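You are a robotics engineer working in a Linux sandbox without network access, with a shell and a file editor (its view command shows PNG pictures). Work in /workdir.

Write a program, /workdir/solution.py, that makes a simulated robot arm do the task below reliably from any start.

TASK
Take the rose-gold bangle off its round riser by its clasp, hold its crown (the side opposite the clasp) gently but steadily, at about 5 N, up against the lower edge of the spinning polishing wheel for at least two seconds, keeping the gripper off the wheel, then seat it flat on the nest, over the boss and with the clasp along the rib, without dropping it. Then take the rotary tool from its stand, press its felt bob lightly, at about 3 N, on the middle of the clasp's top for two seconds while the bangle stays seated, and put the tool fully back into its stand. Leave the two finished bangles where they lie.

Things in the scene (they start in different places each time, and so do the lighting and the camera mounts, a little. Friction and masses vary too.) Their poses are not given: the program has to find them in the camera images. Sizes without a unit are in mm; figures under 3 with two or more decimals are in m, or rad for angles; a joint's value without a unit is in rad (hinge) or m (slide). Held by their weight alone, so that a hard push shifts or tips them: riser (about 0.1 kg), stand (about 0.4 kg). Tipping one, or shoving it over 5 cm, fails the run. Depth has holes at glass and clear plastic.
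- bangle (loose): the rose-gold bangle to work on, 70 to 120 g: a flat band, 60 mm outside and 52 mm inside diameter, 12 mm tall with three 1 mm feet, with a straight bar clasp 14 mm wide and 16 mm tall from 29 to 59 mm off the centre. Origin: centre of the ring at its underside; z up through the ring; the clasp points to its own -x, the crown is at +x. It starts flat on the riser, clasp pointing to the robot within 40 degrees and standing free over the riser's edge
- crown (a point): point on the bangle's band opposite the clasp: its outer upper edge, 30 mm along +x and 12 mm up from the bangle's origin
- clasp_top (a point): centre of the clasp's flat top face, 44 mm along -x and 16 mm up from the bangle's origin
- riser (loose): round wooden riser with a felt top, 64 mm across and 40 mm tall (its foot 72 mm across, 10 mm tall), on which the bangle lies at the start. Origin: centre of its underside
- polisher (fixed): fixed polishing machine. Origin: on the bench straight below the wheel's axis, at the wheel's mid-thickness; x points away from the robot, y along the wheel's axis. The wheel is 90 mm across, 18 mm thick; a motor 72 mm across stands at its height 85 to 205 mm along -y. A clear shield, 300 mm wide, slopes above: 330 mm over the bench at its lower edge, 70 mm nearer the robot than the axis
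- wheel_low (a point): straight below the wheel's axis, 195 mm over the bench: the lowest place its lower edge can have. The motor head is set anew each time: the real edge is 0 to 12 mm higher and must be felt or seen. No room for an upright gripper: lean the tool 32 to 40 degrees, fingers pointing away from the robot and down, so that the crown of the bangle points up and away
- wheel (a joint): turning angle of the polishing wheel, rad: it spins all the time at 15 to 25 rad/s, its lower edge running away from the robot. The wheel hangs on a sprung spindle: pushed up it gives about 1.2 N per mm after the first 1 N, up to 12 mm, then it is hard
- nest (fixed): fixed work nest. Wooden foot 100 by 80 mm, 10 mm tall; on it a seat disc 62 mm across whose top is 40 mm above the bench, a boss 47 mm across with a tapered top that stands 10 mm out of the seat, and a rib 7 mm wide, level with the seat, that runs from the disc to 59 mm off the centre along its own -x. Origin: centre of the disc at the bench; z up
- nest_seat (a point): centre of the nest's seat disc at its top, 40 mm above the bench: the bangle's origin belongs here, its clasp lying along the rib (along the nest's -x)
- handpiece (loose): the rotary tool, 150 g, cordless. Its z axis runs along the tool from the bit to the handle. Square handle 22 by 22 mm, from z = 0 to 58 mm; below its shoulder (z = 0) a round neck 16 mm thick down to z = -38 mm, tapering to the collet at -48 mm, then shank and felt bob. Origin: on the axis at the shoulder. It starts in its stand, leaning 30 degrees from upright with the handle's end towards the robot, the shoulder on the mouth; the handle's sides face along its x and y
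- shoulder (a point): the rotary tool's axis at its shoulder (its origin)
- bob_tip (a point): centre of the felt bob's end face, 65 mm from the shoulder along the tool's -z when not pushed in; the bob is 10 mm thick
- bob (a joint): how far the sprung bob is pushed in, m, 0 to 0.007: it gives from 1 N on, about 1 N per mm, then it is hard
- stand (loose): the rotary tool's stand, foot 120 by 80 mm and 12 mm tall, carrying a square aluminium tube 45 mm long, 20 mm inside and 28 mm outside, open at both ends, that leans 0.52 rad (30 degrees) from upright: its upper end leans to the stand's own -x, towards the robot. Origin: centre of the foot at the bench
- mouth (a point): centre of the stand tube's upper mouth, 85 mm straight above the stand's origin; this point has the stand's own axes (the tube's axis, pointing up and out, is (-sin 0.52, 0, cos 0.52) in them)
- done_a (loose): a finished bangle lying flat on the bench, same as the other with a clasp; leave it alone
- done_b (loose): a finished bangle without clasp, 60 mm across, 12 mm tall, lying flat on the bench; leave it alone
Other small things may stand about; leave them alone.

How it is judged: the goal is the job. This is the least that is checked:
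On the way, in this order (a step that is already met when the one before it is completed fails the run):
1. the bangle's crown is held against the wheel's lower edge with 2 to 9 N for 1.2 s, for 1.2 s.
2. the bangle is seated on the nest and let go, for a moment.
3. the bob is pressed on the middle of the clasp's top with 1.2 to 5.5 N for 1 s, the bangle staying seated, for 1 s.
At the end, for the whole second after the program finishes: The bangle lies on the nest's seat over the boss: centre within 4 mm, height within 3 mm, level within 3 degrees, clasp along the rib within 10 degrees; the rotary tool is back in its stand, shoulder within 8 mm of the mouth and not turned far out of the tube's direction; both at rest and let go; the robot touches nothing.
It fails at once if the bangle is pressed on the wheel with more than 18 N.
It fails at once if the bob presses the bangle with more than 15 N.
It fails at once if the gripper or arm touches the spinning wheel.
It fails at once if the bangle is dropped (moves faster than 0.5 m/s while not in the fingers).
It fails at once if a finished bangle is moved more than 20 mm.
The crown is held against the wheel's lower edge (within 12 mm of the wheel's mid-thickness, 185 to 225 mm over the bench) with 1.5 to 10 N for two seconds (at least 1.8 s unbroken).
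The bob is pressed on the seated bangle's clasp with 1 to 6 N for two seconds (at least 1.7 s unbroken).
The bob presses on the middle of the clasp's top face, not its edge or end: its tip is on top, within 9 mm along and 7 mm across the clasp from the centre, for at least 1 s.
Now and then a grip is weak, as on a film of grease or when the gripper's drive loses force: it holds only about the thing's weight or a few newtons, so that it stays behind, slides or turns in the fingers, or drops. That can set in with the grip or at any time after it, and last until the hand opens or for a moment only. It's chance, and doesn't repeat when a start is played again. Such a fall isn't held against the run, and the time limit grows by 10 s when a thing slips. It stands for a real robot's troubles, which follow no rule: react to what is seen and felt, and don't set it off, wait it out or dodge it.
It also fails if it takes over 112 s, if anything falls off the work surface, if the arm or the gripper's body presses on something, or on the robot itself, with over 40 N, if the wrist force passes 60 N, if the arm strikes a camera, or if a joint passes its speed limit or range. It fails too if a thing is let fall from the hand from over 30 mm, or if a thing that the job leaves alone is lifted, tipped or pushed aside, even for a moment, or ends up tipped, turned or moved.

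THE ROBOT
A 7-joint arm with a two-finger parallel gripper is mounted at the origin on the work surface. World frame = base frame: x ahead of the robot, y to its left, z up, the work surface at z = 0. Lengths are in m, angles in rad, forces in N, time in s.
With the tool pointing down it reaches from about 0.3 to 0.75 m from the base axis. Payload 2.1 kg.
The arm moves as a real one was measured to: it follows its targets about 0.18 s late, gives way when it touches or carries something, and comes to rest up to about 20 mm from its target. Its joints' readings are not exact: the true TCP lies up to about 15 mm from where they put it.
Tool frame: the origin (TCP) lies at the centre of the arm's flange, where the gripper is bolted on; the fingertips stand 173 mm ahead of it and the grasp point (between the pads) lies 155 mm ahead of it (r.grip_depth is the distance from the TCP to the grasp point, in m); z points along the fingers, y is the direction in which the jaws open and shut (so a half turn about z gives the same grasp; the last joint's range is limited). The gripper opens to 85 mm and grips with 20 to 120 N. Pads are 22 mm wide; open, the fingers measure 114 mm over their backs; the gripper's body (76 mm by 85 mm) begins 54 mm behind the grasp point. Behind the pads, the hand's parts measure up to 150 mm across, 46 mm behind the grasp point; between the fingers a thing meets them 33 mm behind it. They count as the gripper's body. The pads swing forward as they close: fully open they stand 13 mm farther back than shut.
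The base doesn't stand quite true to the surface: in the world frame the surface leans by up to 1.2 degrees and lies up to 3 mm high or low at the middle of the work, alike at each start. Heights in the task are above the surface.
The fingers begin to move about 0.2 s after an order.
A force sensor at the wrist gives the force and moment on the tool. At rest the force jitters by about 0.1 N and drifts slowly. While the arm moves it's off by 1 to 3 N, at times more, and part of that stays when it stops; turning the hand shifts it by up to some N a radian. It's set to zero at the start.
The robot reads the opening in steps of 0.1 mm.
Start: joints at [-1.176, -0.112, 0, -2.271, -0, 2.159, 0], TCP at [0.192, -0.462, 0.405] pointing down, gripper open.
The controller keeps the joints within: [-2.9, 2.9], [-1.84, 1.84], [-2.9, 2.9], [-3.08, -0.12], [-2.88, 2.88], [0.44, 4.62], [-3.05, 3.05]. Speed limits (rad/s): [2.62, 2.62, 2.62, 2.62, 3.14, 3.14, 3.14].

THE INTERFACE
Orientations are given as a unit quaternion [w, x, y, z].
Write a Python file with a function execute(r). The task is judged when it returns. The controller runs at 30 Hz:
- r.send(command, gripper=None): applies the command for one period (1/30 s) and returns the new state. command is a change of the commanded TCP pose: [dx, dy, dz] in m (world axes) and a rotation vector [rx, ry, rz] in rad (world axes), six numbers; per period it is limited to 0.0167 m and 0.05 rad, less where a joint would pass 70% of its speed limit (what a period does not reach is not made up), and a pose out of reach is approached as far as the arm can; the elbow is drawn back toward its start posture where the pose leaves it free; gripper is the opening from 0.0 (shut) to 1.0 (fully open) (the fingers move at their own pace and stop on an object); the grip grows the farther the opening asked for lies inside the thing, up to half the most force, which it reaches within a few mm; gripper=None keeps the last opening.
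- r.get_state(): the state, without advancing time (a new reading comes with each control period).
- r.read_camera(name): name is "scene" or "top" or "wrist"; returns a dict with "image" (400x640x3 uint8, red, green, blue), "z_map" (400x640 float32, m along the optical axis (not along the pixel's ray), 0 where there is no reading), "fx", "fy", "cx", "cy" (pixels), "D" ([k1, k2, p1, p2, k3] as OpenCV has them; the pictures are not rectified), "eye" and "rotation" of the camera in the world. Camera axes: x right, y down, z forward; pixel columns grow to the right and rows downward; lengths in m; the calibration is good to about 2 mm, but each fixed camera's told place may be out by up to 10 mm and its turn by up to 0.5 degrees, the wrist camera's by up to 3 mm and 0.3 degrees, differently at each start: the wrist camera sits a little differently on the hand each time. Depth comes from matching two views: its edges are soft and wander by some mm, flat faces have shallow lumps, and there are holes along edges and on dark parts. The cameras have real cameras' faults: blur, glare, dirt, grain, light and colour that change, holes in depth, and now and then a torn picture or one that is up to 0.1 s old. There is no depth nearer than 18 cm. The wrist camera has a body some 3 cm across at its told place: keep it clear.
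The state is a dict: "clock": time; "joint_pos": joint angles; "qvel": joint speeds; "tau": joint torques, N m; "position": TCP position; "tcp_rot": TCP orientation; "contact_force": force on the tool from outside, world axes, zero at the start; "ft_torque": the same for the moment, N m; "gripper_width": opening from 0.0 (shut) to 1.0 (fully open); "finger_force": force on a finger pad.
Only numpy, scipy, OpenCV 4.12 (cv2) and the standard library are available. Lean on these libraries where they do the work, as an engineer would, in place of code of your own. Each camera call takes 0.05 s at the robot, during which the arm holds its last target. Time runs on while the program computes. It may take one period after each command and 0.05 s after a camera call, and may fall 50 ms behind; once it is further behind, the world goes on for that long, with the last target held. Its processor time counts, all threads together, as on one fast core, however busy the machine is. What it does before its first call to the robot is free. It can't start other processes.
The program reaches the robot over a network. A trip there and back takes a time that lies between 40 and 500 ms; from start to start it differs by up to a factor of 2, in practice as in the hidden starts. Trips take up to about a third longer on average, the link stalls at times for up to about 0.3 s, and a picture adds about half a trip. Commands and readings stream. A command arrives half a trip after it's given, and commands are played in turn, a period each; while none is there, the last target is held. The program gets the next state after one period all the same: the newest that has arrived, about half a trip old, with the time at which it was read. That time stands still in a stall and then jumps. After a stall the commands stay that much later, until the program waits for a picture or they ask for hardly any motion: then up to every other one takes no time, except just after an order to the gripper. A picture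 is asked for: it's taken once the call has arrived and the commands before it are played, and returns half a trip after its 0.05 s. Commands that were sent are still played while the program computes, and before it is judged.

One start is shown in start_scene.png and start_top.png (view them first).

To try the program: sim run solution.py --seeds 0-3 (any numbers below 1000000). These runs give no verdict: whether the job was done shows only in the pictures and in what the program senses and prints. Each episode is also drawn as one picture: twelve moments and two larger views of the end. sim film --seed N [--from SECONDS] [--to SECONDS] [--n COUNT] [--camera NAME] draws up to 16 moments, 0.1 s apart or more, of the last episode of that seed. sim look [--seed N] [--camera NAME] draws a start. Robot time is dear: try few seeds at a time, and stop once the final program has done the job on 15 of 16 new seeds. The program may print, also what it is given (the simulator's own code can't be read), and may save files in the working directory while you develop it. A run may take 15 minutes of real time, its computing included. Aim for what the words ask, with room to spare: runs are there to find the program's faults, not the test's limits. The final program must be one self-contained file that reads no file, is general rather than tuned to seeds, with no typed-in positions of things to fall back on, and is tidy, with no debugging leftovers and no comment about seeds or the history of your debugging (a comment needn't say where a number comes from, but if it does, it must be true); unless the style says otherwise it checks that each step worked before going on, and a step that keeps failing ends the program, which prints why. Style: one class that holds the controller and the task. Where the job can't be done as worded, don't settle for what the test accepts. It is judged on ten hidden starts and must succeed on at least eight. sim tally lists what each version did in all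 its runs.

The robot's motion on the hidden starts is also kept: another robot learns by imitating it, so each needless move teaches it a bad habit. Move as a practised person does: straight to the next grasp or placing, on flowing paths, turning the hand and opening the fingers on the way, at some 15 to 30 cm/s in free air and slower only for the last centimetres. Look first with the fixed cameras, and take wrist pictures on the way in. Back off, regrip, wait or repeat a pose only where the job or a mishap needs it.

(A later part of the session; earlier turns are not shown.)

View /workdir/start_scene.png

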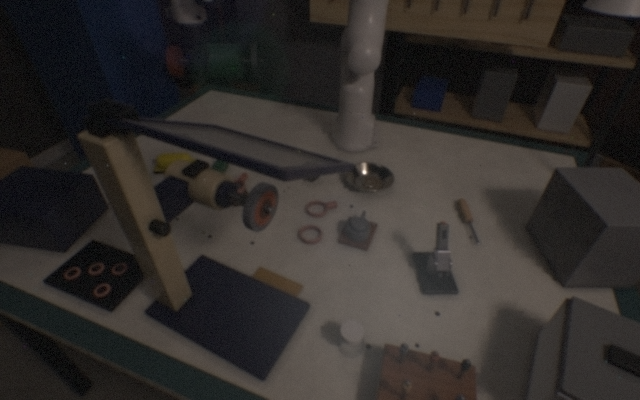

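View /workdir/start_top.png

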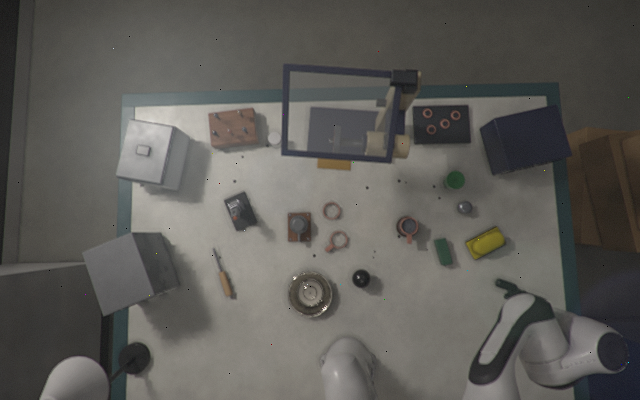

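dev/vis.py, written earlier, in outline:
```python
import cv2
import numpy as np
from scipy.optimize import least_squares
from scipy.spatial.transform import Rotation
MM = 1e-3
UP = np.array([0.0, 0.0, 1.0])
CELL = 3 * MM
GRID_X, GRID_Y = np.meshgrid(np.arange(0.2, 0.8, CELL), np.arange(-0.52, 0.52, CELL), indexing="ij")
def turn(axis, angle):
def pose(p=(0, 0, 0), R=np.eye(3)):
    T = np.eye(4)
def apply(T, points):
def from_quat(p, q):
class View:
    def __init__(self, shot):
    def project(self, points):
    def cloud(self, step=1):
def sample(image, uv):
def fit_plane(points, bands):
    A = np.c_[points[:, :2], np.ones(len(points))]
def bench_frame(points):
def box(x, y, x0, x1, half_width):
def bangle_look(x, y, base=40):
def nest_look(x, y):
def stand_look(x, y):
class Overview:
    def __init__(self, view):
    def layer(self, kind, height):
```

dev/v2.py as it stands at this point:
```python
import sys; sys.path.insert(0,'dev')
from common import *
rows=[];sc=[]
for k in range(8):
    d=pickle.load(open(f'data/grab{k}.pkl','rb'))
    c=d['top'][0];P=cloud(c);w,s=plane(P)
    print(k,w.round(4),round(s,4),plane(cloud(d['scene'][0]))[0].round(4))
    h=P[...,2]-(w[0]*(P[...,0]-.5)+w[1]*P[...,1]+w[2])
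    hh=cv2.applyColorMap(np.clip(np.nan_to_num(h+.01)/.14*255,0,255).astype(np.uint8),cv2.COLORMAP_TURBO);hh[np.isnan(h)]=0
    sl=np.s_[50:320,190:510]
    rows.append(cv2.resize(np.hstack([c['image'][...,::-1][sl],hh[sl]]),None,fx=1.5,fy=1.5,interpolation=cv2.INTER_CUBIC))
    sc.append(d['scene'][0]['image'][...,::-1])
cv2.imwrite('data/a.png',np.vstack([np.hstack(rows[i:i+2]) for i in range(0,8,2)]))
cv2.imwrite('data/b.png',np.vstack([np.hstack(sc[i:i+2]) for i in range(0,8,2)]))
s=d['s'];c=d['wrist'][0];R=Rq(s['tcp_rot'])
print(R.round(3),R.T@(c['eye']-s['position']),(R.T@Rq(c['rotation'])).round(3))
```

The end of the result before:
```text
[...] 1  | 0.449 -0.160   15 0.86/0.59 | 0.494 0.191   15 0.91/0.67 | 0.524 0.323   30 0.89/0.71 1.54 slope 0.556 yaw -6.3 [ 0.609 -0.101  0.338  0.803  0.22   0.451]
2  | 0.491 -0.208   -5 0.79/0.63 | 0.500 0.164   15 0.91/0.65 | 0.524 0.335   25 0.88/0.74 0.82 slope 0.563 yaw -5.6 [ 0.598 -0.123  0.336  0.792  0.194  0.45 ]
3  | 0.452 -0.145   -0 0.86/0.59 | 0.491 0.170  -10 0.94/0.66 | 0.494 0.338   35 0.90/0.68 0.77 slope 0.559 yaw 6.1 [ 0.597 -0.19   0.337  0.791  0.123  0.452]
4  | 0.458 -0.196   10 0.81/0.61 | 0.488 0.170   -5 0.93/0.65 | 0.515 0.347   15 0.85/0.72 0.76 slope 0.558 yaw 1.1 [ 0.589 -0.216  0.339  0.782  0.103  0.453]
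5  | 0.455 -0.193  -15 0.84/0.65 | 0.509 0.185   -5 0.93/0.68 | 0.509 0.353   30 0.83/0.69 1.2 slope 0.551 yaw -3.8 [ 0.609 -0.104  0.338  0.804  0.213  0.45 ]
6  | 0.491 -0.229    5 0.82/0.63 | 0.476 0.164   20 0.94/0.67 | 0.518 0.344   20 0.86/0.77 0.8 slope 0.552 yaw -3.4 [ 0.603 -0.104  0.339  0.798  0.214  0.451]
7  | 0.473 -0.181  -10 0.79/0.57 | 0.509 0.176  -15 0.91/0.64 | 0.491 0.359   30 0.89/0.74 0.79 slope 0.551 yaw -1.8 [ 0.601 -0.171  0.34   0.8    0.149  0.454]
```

```bash
cd /workdir; cat > dev/explore_tail.py <<'E'

import pickle, glob
DOWN=np.diag([1.,-1,-1])
def execute(r):
    log=[];shots={}
    shots['top']=r.read_camera('top');shots['scene']=r.read_camera('scene')
    o=Overview(View(shots['top']));yaws=np.radians(np.arange(-45,46,5))
    B,N,S=[o.find(lk,yaws)[0] for lk in (bangle_look,nest_look,stand_look)]
    p=o.points;p=p[(p[:,2]>.32)&(p[:,2]<.46)&(p[:,0]>.5)&(abs(p[:,1])<.35)]
    w,keep=fit_plane(p,[.03,.015,.008,.006,.006]);yaw=np.arctan2(w[1],w[0]);q=p[keep]@turn('z',yaw)
    lo,hi=np.percentile(q,[1,99],axis=0)
    W=o.bench@pose(R=turn('z',yaw))@pose([lo[0]+.075,hi[1]-.15,0])
    s=r.get_state();C=[from_quat(s['position'],s['tcp_rot'])]
    def step(T,g=None):
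        d=np.r_[T[:3,3]-C[0][:3,3],Rotation.from_matrix(T[:3,:3]@C[0][:3,:3].T).as_rotvec()]
        s=r.send(d,g);C[0]=T;log.append((T,s,g))
    def go(G,dur,wait=30):
        T=G@pose([0,0,-r.grip_depth]);A=C[0];rv=Rotation.from_matrix(T[:3,:3]@A[:3,:3].T).as_rotvec();n=int(dur*30)
        for i in range(1,n+1):
            t=i/n;u=t**3*(10-15*t+6*t*t)
            step(pose(A[:3,3]+(T[:3,3]-A[:3,3])*u,Rotation.from_rotvec(rv*u).as_matrix()@A[:3,:3]))
        for i in range(wait):step(T)
    def snap(n):
        shots[n]=(r.read_camera('wrist'),r.get_state(),len(log))
    lean=lambda d:turn('y',-np.radians(d))@DOWN
    go(B@pose([-.045,0,.14],DOWN),2.5,0);snap('b0');go(B@pose([-.045,0,.14],DOWN),.1);snap('b1')
    go(B@pose([-.045,0,.085],DOWN),.8);snap('b2')
    # small slow moves
    for d in ([.004,0,0],[0,0,0],[0,.004,0],[0,0,0],[0,0,.004],[0,0,0]):
        go(B@pose(np.array([-.045,0,.085])+d,DOWN),.4,20)
    for i in range(40):step(C[0],0.)
    snap('closed')
    go(W@pose([-.19,-.06,.27],lean(38)),2.5);snap('w0')
    go(W@pose([-.16,0,.15],lean(38)),1.5);snap('w1')
    go(W@pose([-.09,0,.12],lean(38)),1.2);snap('w2')
    go(N@pose([-.045,0,.12],DOWN),2);snap('n1')
    for i in range(30):step(C[0],.5)
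    go(N@pose([-.045,0,.075],DOWN),.8);snap('n2')
    go(N@pose([-.045,0,.2],DOWN),1,0)
    H=S@pose([0,0,.085],turn('y',-.52))
    go(H@pose([0,0,.14],DOWN),1.8);snap('s1')
    go(H@pose([0,0,.10],DOWN),.8);snap('s2')
    k=len(glob.glob('/workdir/data/ex*.pkl'))
    pickle.dump(dict(log=log,shots=shots,B=B,N=N,S=S,W=W,bench=o.bench),open('/workdir/data/ex%d.pkl'%k,'wb'))
E
cat dev/vis.py dev/explore_tail.py > dev/explore.py; time sim run dev/explore.py --seeds 0-2; ls pics
```

```text
seed 0: ran (40.59 s, 0.41 s of it while the program computed)
  peaks (forces smoothed over 0.04 s; joint_speed as a share of its limit): {'wrist_N': 1.3, 'joint_speed': 0.7}
seed 1: ran (39.98 s, 0.71 s of it while the program computed)
  peaks (forces smoothed over 0.04 s; joint_speed as a share of its limit): {'wrist_N': 1.18, 'joint_speed': 0.69}
seed 2: ran (40.81 s, 0.64 s of it while the program computed)
  peaks (forces smoothed over 0.04 s; joint_speed as a share of its limit): {'wrist_N': 1.3, 'joint_speed': 0.7}
seed 0 drawn, picture: /workdir/pics/film_11_0.png
seed 1 drawn, picture: /workdir/pics/film_11_1.png
seed 2 drawn, picture: /workdir/pics/film_11_2.png
3 run
film_11_0.png
film_11_1.png
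film_11_2.png

real	1m35.947s
user	0m0.033s
sys	0m0.019s
```

```bash
cd /workdir; cat > dev/plot.py <<'E'
import cv2,numpy as np
COL=[(0,0,220),(0,160,0),(220,0,0),(0,140,200),(160,0,160),(90,90,90),(160,160,0)]
def plot(t,panels,fn,marks=(),W=1800,H=230):
    ims=[]
    for name,Y in panels:
        Y=np.asarray(Y,float).reshape(len(t),-1);im=np.full((H,W,3),255,np.uint8)
        lo,hi=np.nanmin(Y),np.nanmax(Y)+1e-9
        fx=lambda x:(60+(x-t[0])/(t[-1]-t[0])*(W-70));fy=lambda y:H-18-(y-lo)/(hi-lo)*(H-30)
        st=10**np.floor(np.log10((hi-lo)/3));st*=5 if (hi-lo)/st>15 else 2 if (hi-lo)/st>8 else 1
        for y in np.arange(np.ceil(lo/st)*st,hi,st):
            cv2.line(im,(60,int(fy(y))),(W,int(fy(y))),(215,)*3);cv2.putText(im,'%g'%round(y,6),(2,int(fy(y))+4),0,.42,(0,0,0))
        for x in np.arange(np.ceil(t[0]),t[-1],1):
            cv2.line(im,(int(fx(x)),0),(int(fx(x)),H),(225,)*3);cv2.putText(im,'%d'%x,(int(fx(x)),H-3),0,.42,(0,0,0))
        for x,l in marks:
            if t[0]<=x<=t[-1]: cv2.line(im,(int(fx(x)),0),(int(fx(x)),H),(255,160,160));cv2.putText(im,l,(int(fx(x)),30),0,.4,(200,0,0))
        for k in range(Y.shape[1]):cv2.polylines(im,[np.c_[fx(t),fy(np.nan_to_num(Y[:,k],nan=lo))].astype(np.int32)],False,COL[k%7],1,cv2.LINE_AA)
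        cv2.putText(im,name,(70,14),0,.55,(0,0,0));ims.append(im)
    cv2.imwrite(fn,np.vstack(ims))
E
cat > dev/t2.py <<'E'
import sys,pickle,time; sys.path.insert(0,'dev')
from vis import *;from plot import plot
d=pickle.load(open(f'data/ex{sys.argv[1]}.pkl','rb'));L=d['log']
t=np.array([s['clock'] for _,s,_ in L]);C=np.array([T for T,_,_ in L]);M=np.array([from_quat(s['position'],s['tcp_rot']) for _,s,_ in L])
G=pose([0,0,.155])
e=((M@G)[:,:3,3]-(C@G)[:,:3,3])*1e3;er=np.degrees(Rotation.from_matrix(M[:,:3,:3]@C[:,:3,:3].transpose(0,2,1)).as_rotvec())
plot(t,[('cmd',C[:,:3,3]),('err mm',np.clip(e,-25,25)),('rot err',np.clip(er,-4,4)),('F',[s['contact_force'] for _,s,_ in L]),('T',[s['ft_torque'] for _,s,_ in L]),('w',[s['gripper_width'] for _,s,_ in L]),('q',[s['joint_pos'] for _,s,_ in L])],'data/a.png')
ims=[]
for n,v in d['shots'].items():
    if n in('top','scene'):continue
    c,s,i=v;im=c['image'][...,::-1].copy();cv2.putText(im,n,(5,20),0,.7,(0,0,255),2);ims.append(im)
    X=np.linalg.inv(from_quat(s['position'],s['tcp_rot']))@View(c).T
    b=bench_frame(View(c).cloud(3));p=View(c).T[:3,3]
    print(n,round(s['clock'],2),round(L[i-1][1]['clock'],2),(X[:3,3]*1e3).round(1),np.degrees(Rotation.from_matrix(X[:3,:3]).as_rotvec()).round(2),'bench',np.degrees(b[:2,2]).round(2),(apply(b,[p[0]+.1,p[1],0])[2]*1e3).round(1))
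ims+= [ims[0]*0]*(-len(ims)%3)
cv2.imwrite('data/b.png',np.vstack([np.hstack(ims[i:i+3]) for i in range(0,len(ims),3)]))
E
python3 dev/t2.py 2; python3 dev/t2.py 1; python3 dev/t2.py 0
```

View /workdir/data/a.png

View /workdir/data/b.png

View /workdir/pics/film_11_0.png

```text
b0 4.18 3.73 [-81.8  24.3  29.7] [-14.49  14.16 -88.79] bench [-0.97  0.94] 5.2
b1 5.81 5.28 [-80.2  23.7  30.1] [-14.43  14.27 -89.17] bench [-0.99  0.93] 5.2
b2 8.03 7.62 [-80.2  23.7  30.1] [-14.41  14.3  -89.16] bench [-1.05  0.83] 5.1
closed 16.15 15.79 [-80.2  23.7  30.1] [-14.42  14.27 -89.17] bench [-1.05  0.82] 5.1
w0 20.13 19.63 [-80.2  23.8  30.1] [-14.42  14.27 -89.18] bench [-1.34  0.61] 8.8
w1 23.07 22.61 [-80.2  23.7  30.1] [-14.43  14.27 -89.17] bench [-1.52  0.08] 8.8
w2 25.75 25.27 [-80.3  23.7  30.1] [-14.41  14.25 -89.18] bench [-1.57  0.13] 9.4
n1 29.27 28.75 [-80.2  23.7  30.1] [-14.47  14.23 -89.19] bench [-1.68 -0.05] 7.6
n2 32.69 32.09 [-80.2  23.7  30. ] [-14.47  14.23 -89.19] bench [-1.61 -0.08] 7.4
s1 36.99 36.48 [-80.2  23.7  30.1] [-14.42  14.27 -89.17] bench [-1.51 -0.51] 9.8
s2 39.33 38.8 [-80.2  23.7  30.1] [-14.42  14.27 -89.17] bench [-1.34 -0.6 ] 9.1
b0 3.89 3.46 [-82.   23.8  29.6] [-14.49  14.17 -88.76] bench [-1.18  1.24] 6.7
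b1 5.45 5.03 [-80.2  23.6  30.1] [-14.42  14.29 -89.15] bench [-1.19  1.24] 6.8
b2 7.68 7.26 [-80.2  23.7  30.1] [-14.42  14.31 -89.15] bench [-1.26  1.12] 6.8
closed 15.81 15.4 [-80.2  23.7  30.1] [-14.42  14.27 -89.17] bench [-1.24  1.11] 6.8
w0 19.73 19.29 [-80.2  23.6  30.1] [-14.42  14.28 -89.17] bench [-1.37  1.  ] 8.6
w1 22.77 22.15 [-80.4  23.7  29.9] [-14.39  14.24 -89.16] bench [-1.57  0.65] 9.1
w2 25.57 25.01 [-80.5  23.7  29.9] [-14.42  14.25 -89.18] bench [-1.64  0.65] 9.9
n1 29.22 28.42 [-80.2  24.   30.3] [-14.44  14.25 -89.28] bench [-1.67  0.17] 7.6
n2 32.49 32.02 [-80.2  23.7  30. ] [-14.48  14.24 -89.2 ] bench [-1.65  0.13] 7.8
s1 36.86 36.33 [-80.2  23.7  30.1] [-14.42  14.26 -89.17] bench [-1.42 -0.14] 9.0
s2 39.08 38.63 [-80.2  23.7  30.1] [-14.42  14.26 -89.16] bench [-1.27 -0.16] 8.7
b0 4.17 3.74 [-81.2  25.1  29.8] [-14.46  14.16 -88.82] bench [-1.15  0.99] 6.5
b1 5.65 5.25 [-80.2  23.7  30. ] [-14.46  14.21 -89.19] bench [-1.16  0.99] 6.5
b2 7.84 7.44 [-80.2  23.7  30.1] [-14.42  14.28 -89.17] bench [-1.26  0.84] 6.2
closed 16.01 15.53 [-80.2  23.7  30.1] [-14.42  14.27 -89.17] bench [-1.25  0.84] 6.2
w0 19.9 19.45 [-80.2  23.2  30.1] [-14.44  14.25 -89.01] bench [-1.5   0.88] 9.5
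w1 22.78 22.41 [-80.3  23.9  30. ] [-14.42  14.27 -89.16] bench [-1.65  0.22] 8.4
w2 25.38 24.99 [-80.2  23.5  29.9] [-14.43  14.26 -89.17] bench [-1.73  0.6 ] 9.4
n1 28.87 28.35 [-80.4  23.7  30. ] [-14.49  14.28 -89.2 ] bench [-1.46  0.95] 6.2
n2 32.02 31.66 [-80.2  23.7  30.1] [-14.42  14.26 -89.17] bench [-1.52  0.93] 5.8
s1 36.26 35.83 [-80.1  23.7  30.6] [-14.29  14.5  -89.03] bench [-1.79  0.32] 10.7
s2 38.42 38.04 [-80.1  23.6  30.2] [-14.32  14.27 -89.17] bench [-1.91 -0.17] 11.0
```

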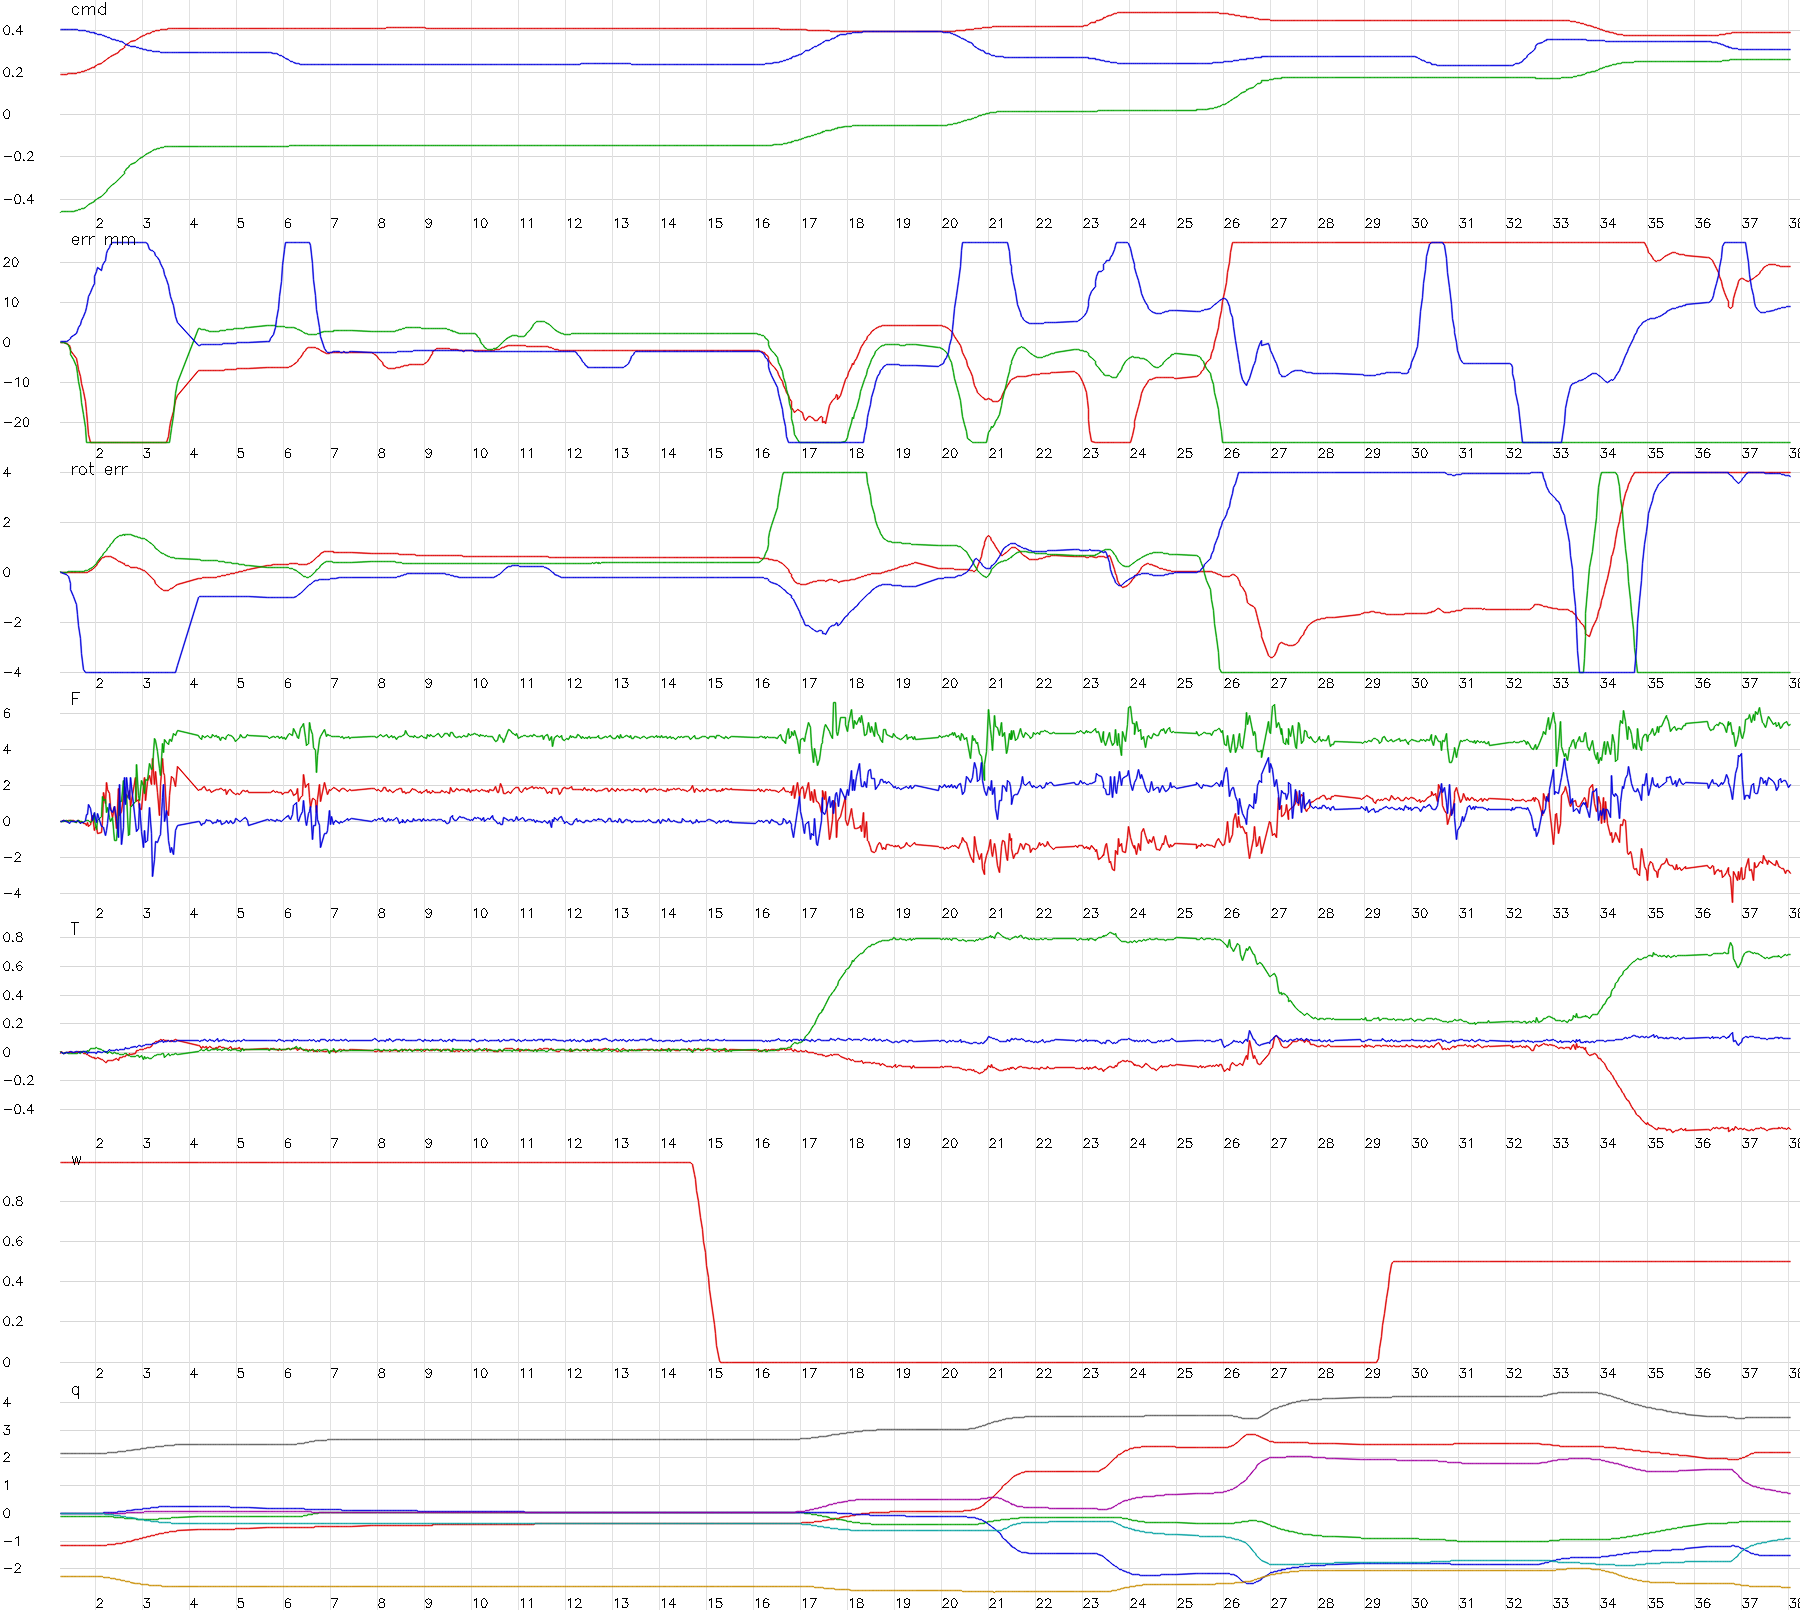

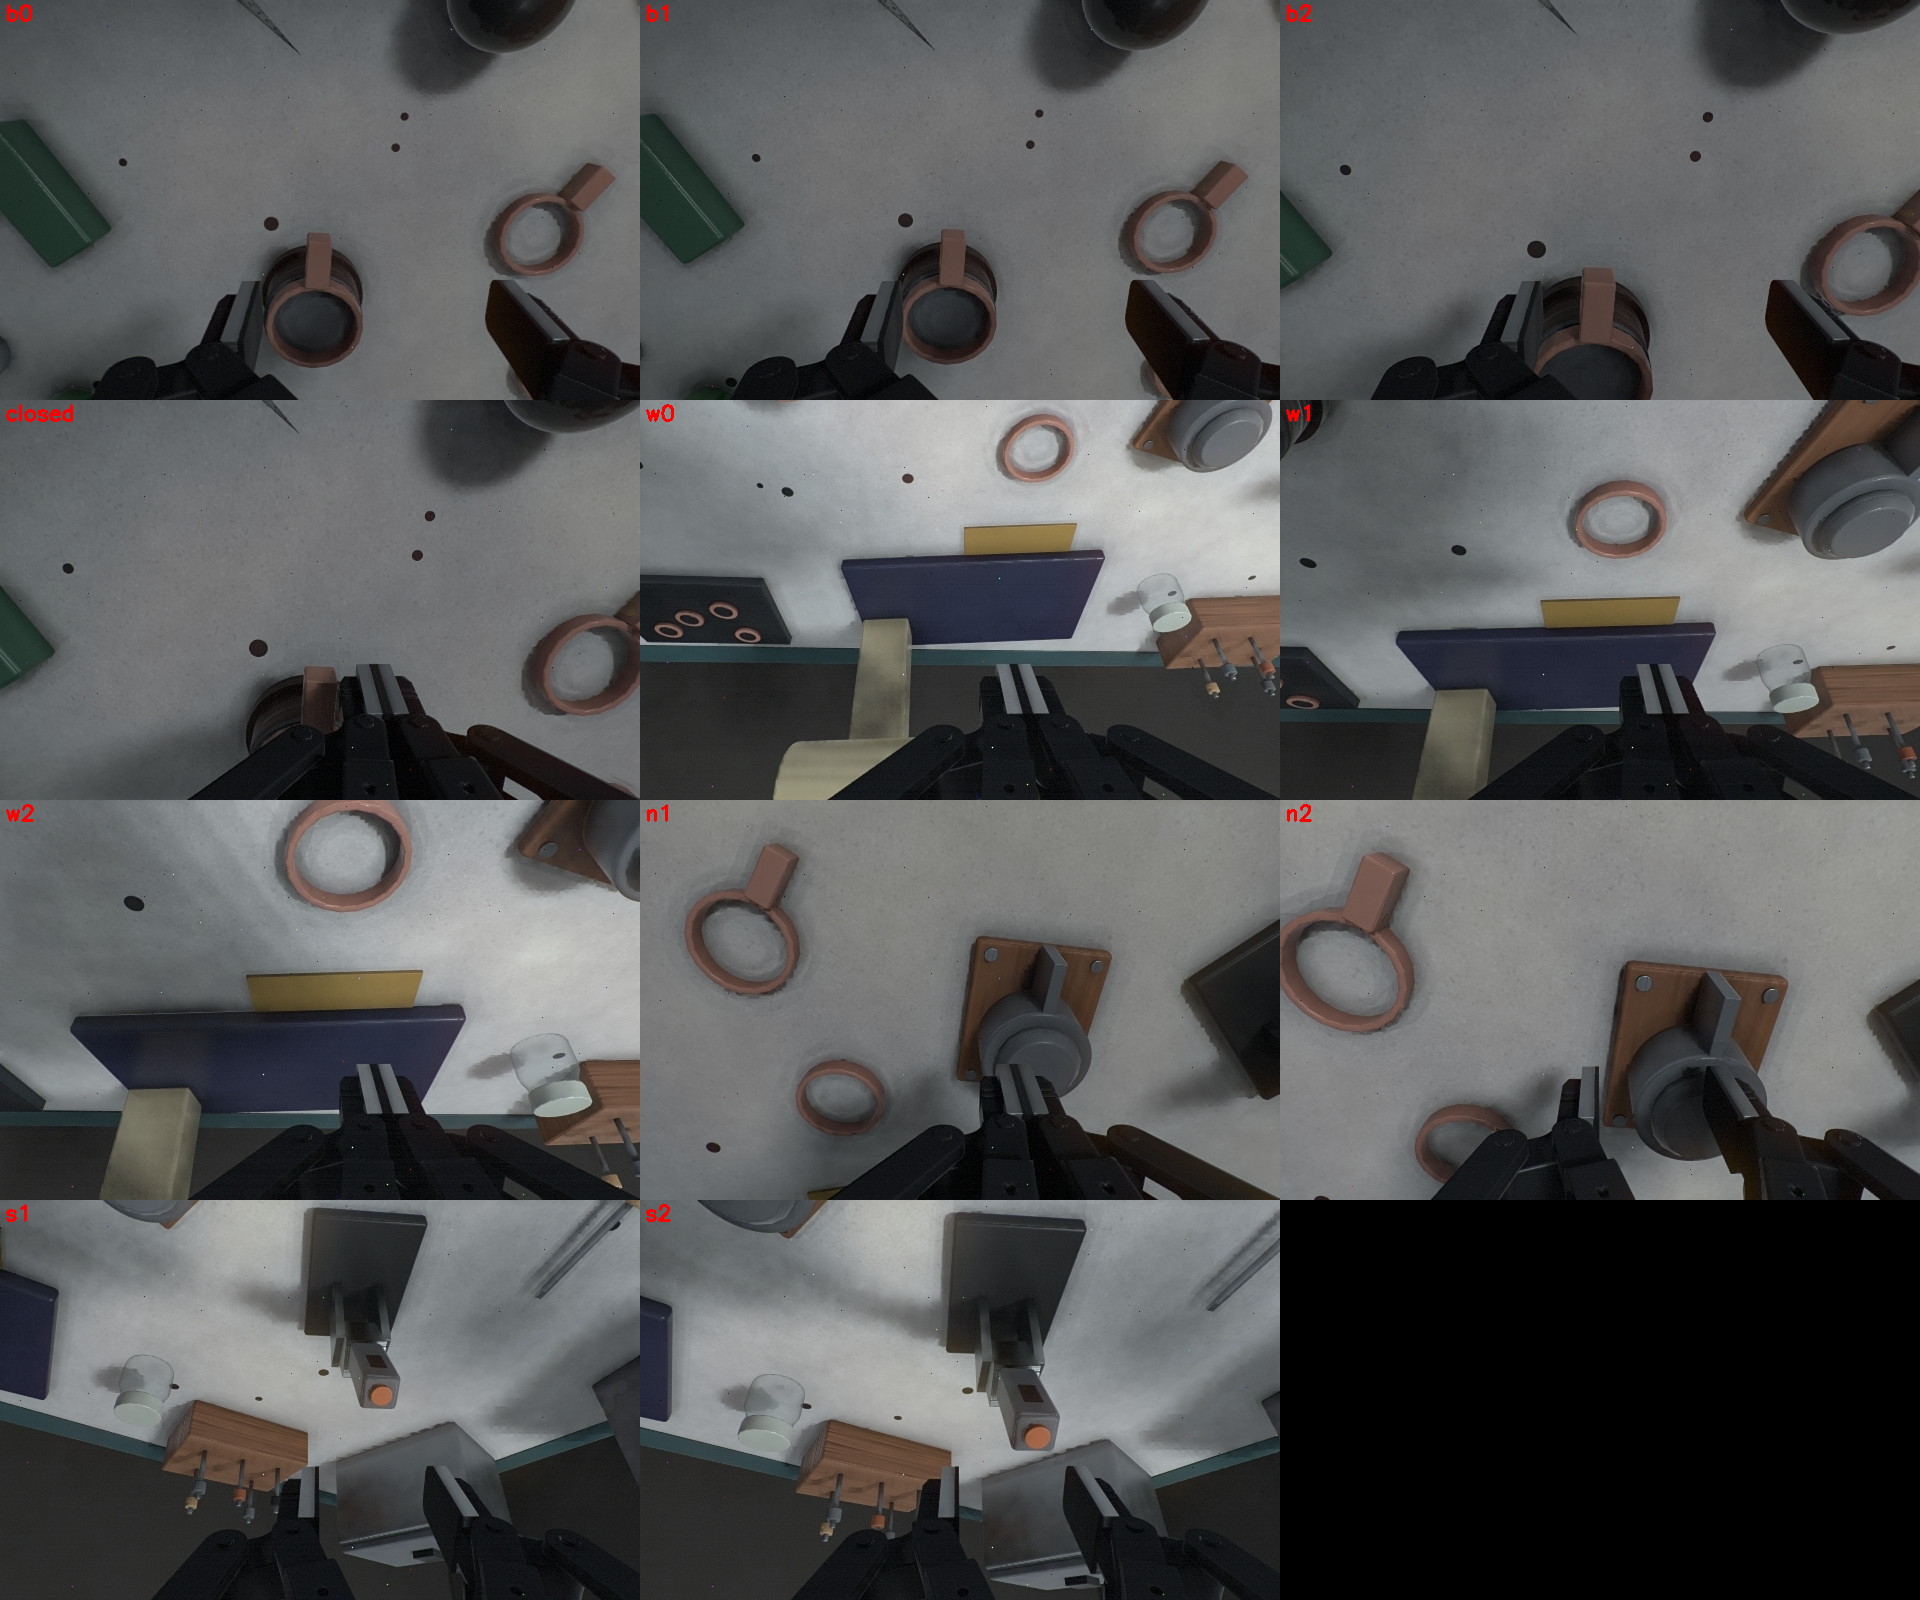

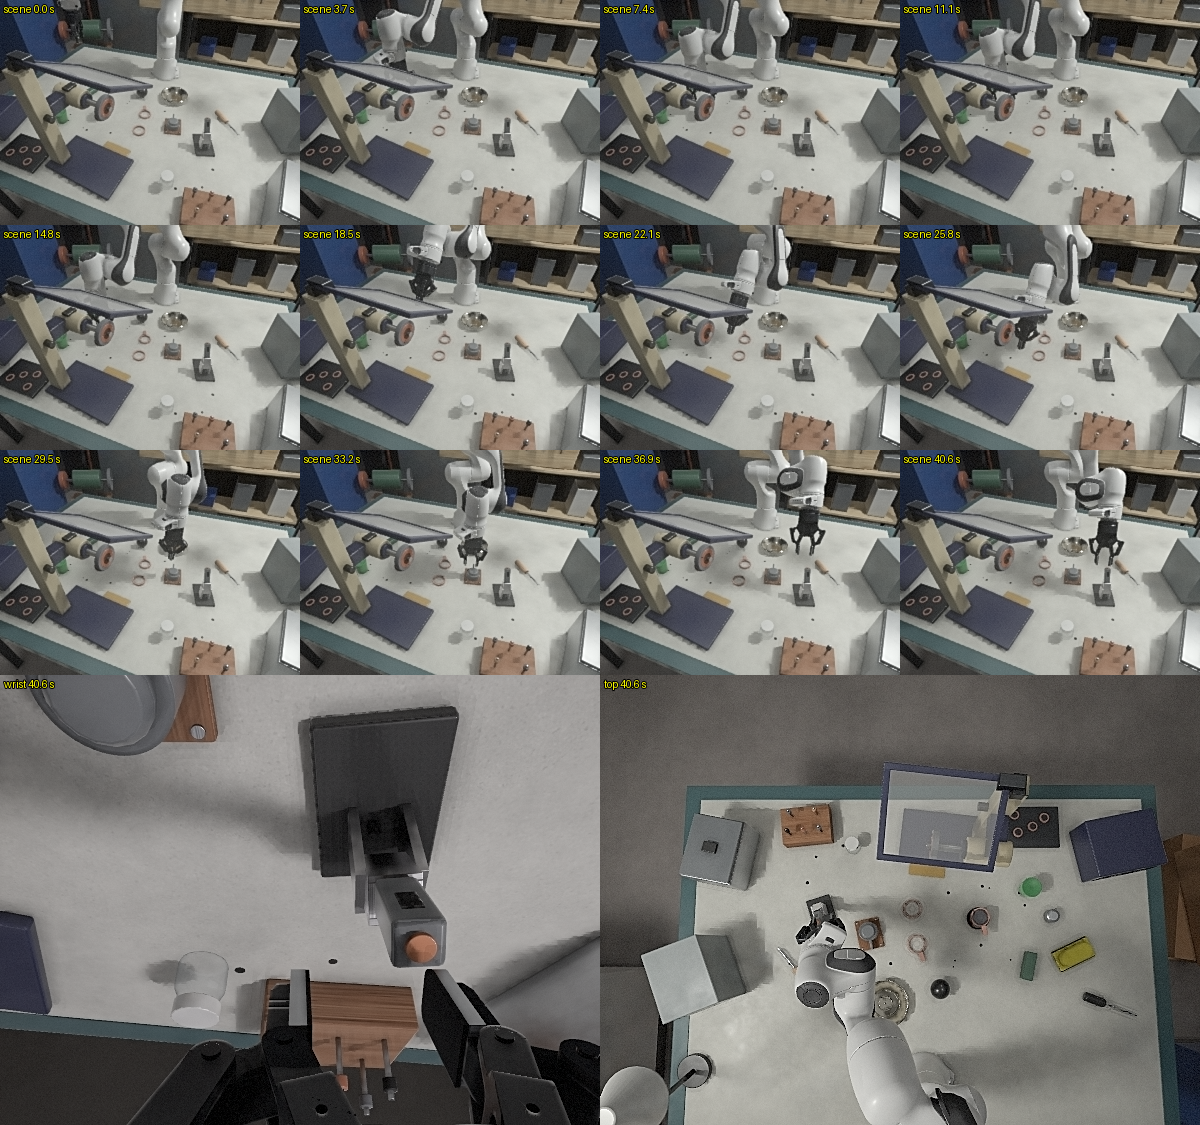

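```bash
cd /workdir; cat > dev/kin.py <<'E'
from vis import *
DH=[(0,.333,0),(0,0,-1),(0,.316,1),(.0825,0,1),(-.0825,.384,-1),(0,0,1),(.088,.107,1)]
LINKS=[pose(R=turn('x',al*np.pi/2))@pose([a,0,d]) for a,d,al in DH]
def fk(q):
    T=np.eye(4);ax=[];o=[]
    for L,a in zip(LINKS,q):
        c,s=np.cos(a),np.sin(a)
        T=T@L@np.array([[c,-s,0,0],[s,c,0,0],[0,0,1,0],[0,0,0,1]]);ax.append(T[:3,2]);o.append(T[:3,3])
    ax=np.array(ax);return T,np.vstack([np.cross(ax,T[:3,3]-np.array(o)).T,ax.T])
def diff(A,B):
    return np.r_[A[:3,3]-B[:3,3],cv2.Rodrigues(A[:3,:3]@B[:3,:3].T)[0].ravel()]
Q0=np.array([-1.176,-.112,0,-2.271,0,2.159,0])
E
cat > dev/t3.py <<'E'
import sys,pickle,time; sys.path.insert(0,'dev')
from kin import *;from plot import plot
np.set_printoptions(precision=3,suppress=True,linewidth=160)
d=pickle.load(open(f'data/ex0.pkl','rb'));L=d['log']
t=np.array([s['clock'] for _,s,_ in L]);C=np.array([T for T,_,_ in L]);Q=np.array([s['joint_pos'] for _,s,_ in L])
for i in (0,300,700,900): print(diff(fk(Q[i])[0],from_quat(L[i][1]['position'],L[i][1]['tcp_rot']))*1e3)
print(fk(Q0)[0])
C=np.array([pose(c[:3,3]+fk(Q0)[0][:3,3]-C[0,:3,3],c[:3,:3]@C[0,:3,:3].T@fk(Q0)[0][:3,:3]) for c in C])
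def sim(k,lam=1e-4,W=np.ones(7)):
    q=Q0.copy();o=[]
    for T in C[:700]:
        for it in range(3):
            F,J=fk(q);Ji=J.T@np.linalg.inv(J@J.T+lam*np.eye(6))
            q=q+Ji@diff(T,F)+(it==0)*k*(np.eye(7)-Ji@J)@(W*(Q0-q))
        o.append(q)
    return np.array(o)
P=[('meas',Q[:700,[0,2,4,6]])]
for k,W in((0,1),(.02,1),(.02,np.array([0,1,1,1,1,1,0])),(.02,np.array([0,0,1,0,0,0,0]))):P.append((str(k),sim(k,W=W)[:,[0,2,4,6]]))
plot(np.arange(700)/30,P,'data/a.png')
print(Q[:480:20])
E
python3 dev/t3.py
```

View /workdir/data/a.png

```text
[-0. -0.  0.  0.  0.  0.]
[-0. -0. -0.  0.  0.  0.]
[ 0. -0.  0.  0.  0.  0.]
[ 0. -0.  0.  0.  0.  0.]
[[ 0.385 -0.923 -0.     0.192]
 [-0.923 -0.385 -0.    -0.461]
 [-0.     0.    -1.     0.405]
 [ 0.     0.     0.     1.   ]]
[[-1.176 -0.112  0.    -2.273 -0.     2.159  0.   ]
 [-1.173 -0.112  0.001 -2.277  0.     2.159 -0.   ]
 [-1.048 -0.172  0.077 -2.436  0.009  2.239 -0.122]
 [-0.767 -0.207  0.217 -2.612  0.063  2.395 -0.301]
 [-0.595 -0.131  0.253 -2.621  0.064  2.483 -0.378]
 [-0.561 -0.131  0.218 -2.621  0.064  2.483 -0.379]
 [-0.514 -0.13   0.17  -2.621  0.064  2.484 -0.379]
 [-0.49   0.01   0.142 -2.624  0.042  2.625 -0.379]
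 [-0.461  0.035  0.114 -2.624  0.04   2.644 -0.379]
 [-0.438  0.035  0.092 -2.624  0.04   2.645 -0.379]
 [-0.421  0.035  0.077 -2.623  0.04   2.646 -0.379]
 [-0.41   0.035  0.062 -2.623  0.04   2.646 -0.379]
 [-0.4    0.035  0.053 -2.623  0.04   2.646 -0.379]
 [-0.387  0.035  0.048 -2.623  0.04   2.646 -0.379]
 [-0.382  0.035  0.037 -2.623  0.04   2.646 -0.379]
 [-0.379  0.035  0.032 -2.623  0.04   2.646 -0.379]
 [-0.375  0.035  0.029 -2.623  0.04   2.646 -0.379]
 [-0.373  0.035  0.026 -2.623  0.04   2.646 -0.379]
 [-0.371  0.035  0.024 -2.623  0.04   2.646 -0.379]
 [-0.369  0.035  0.022 -2.623  0.04   2.646 -0.379]
 [-0.367  0.035  0.02  -2.623  0.04   2.646 -0.379]
 [-0.359  0.033  0.02  -2.623  0.042  2.666 -0.379]
 [-0.262 -0.123  0.021 -2.695  0.261  2.784 -0.501]
 [-0.038 -0.347 -0.04  -2.777  0.49   2.955 -0.615]]
```

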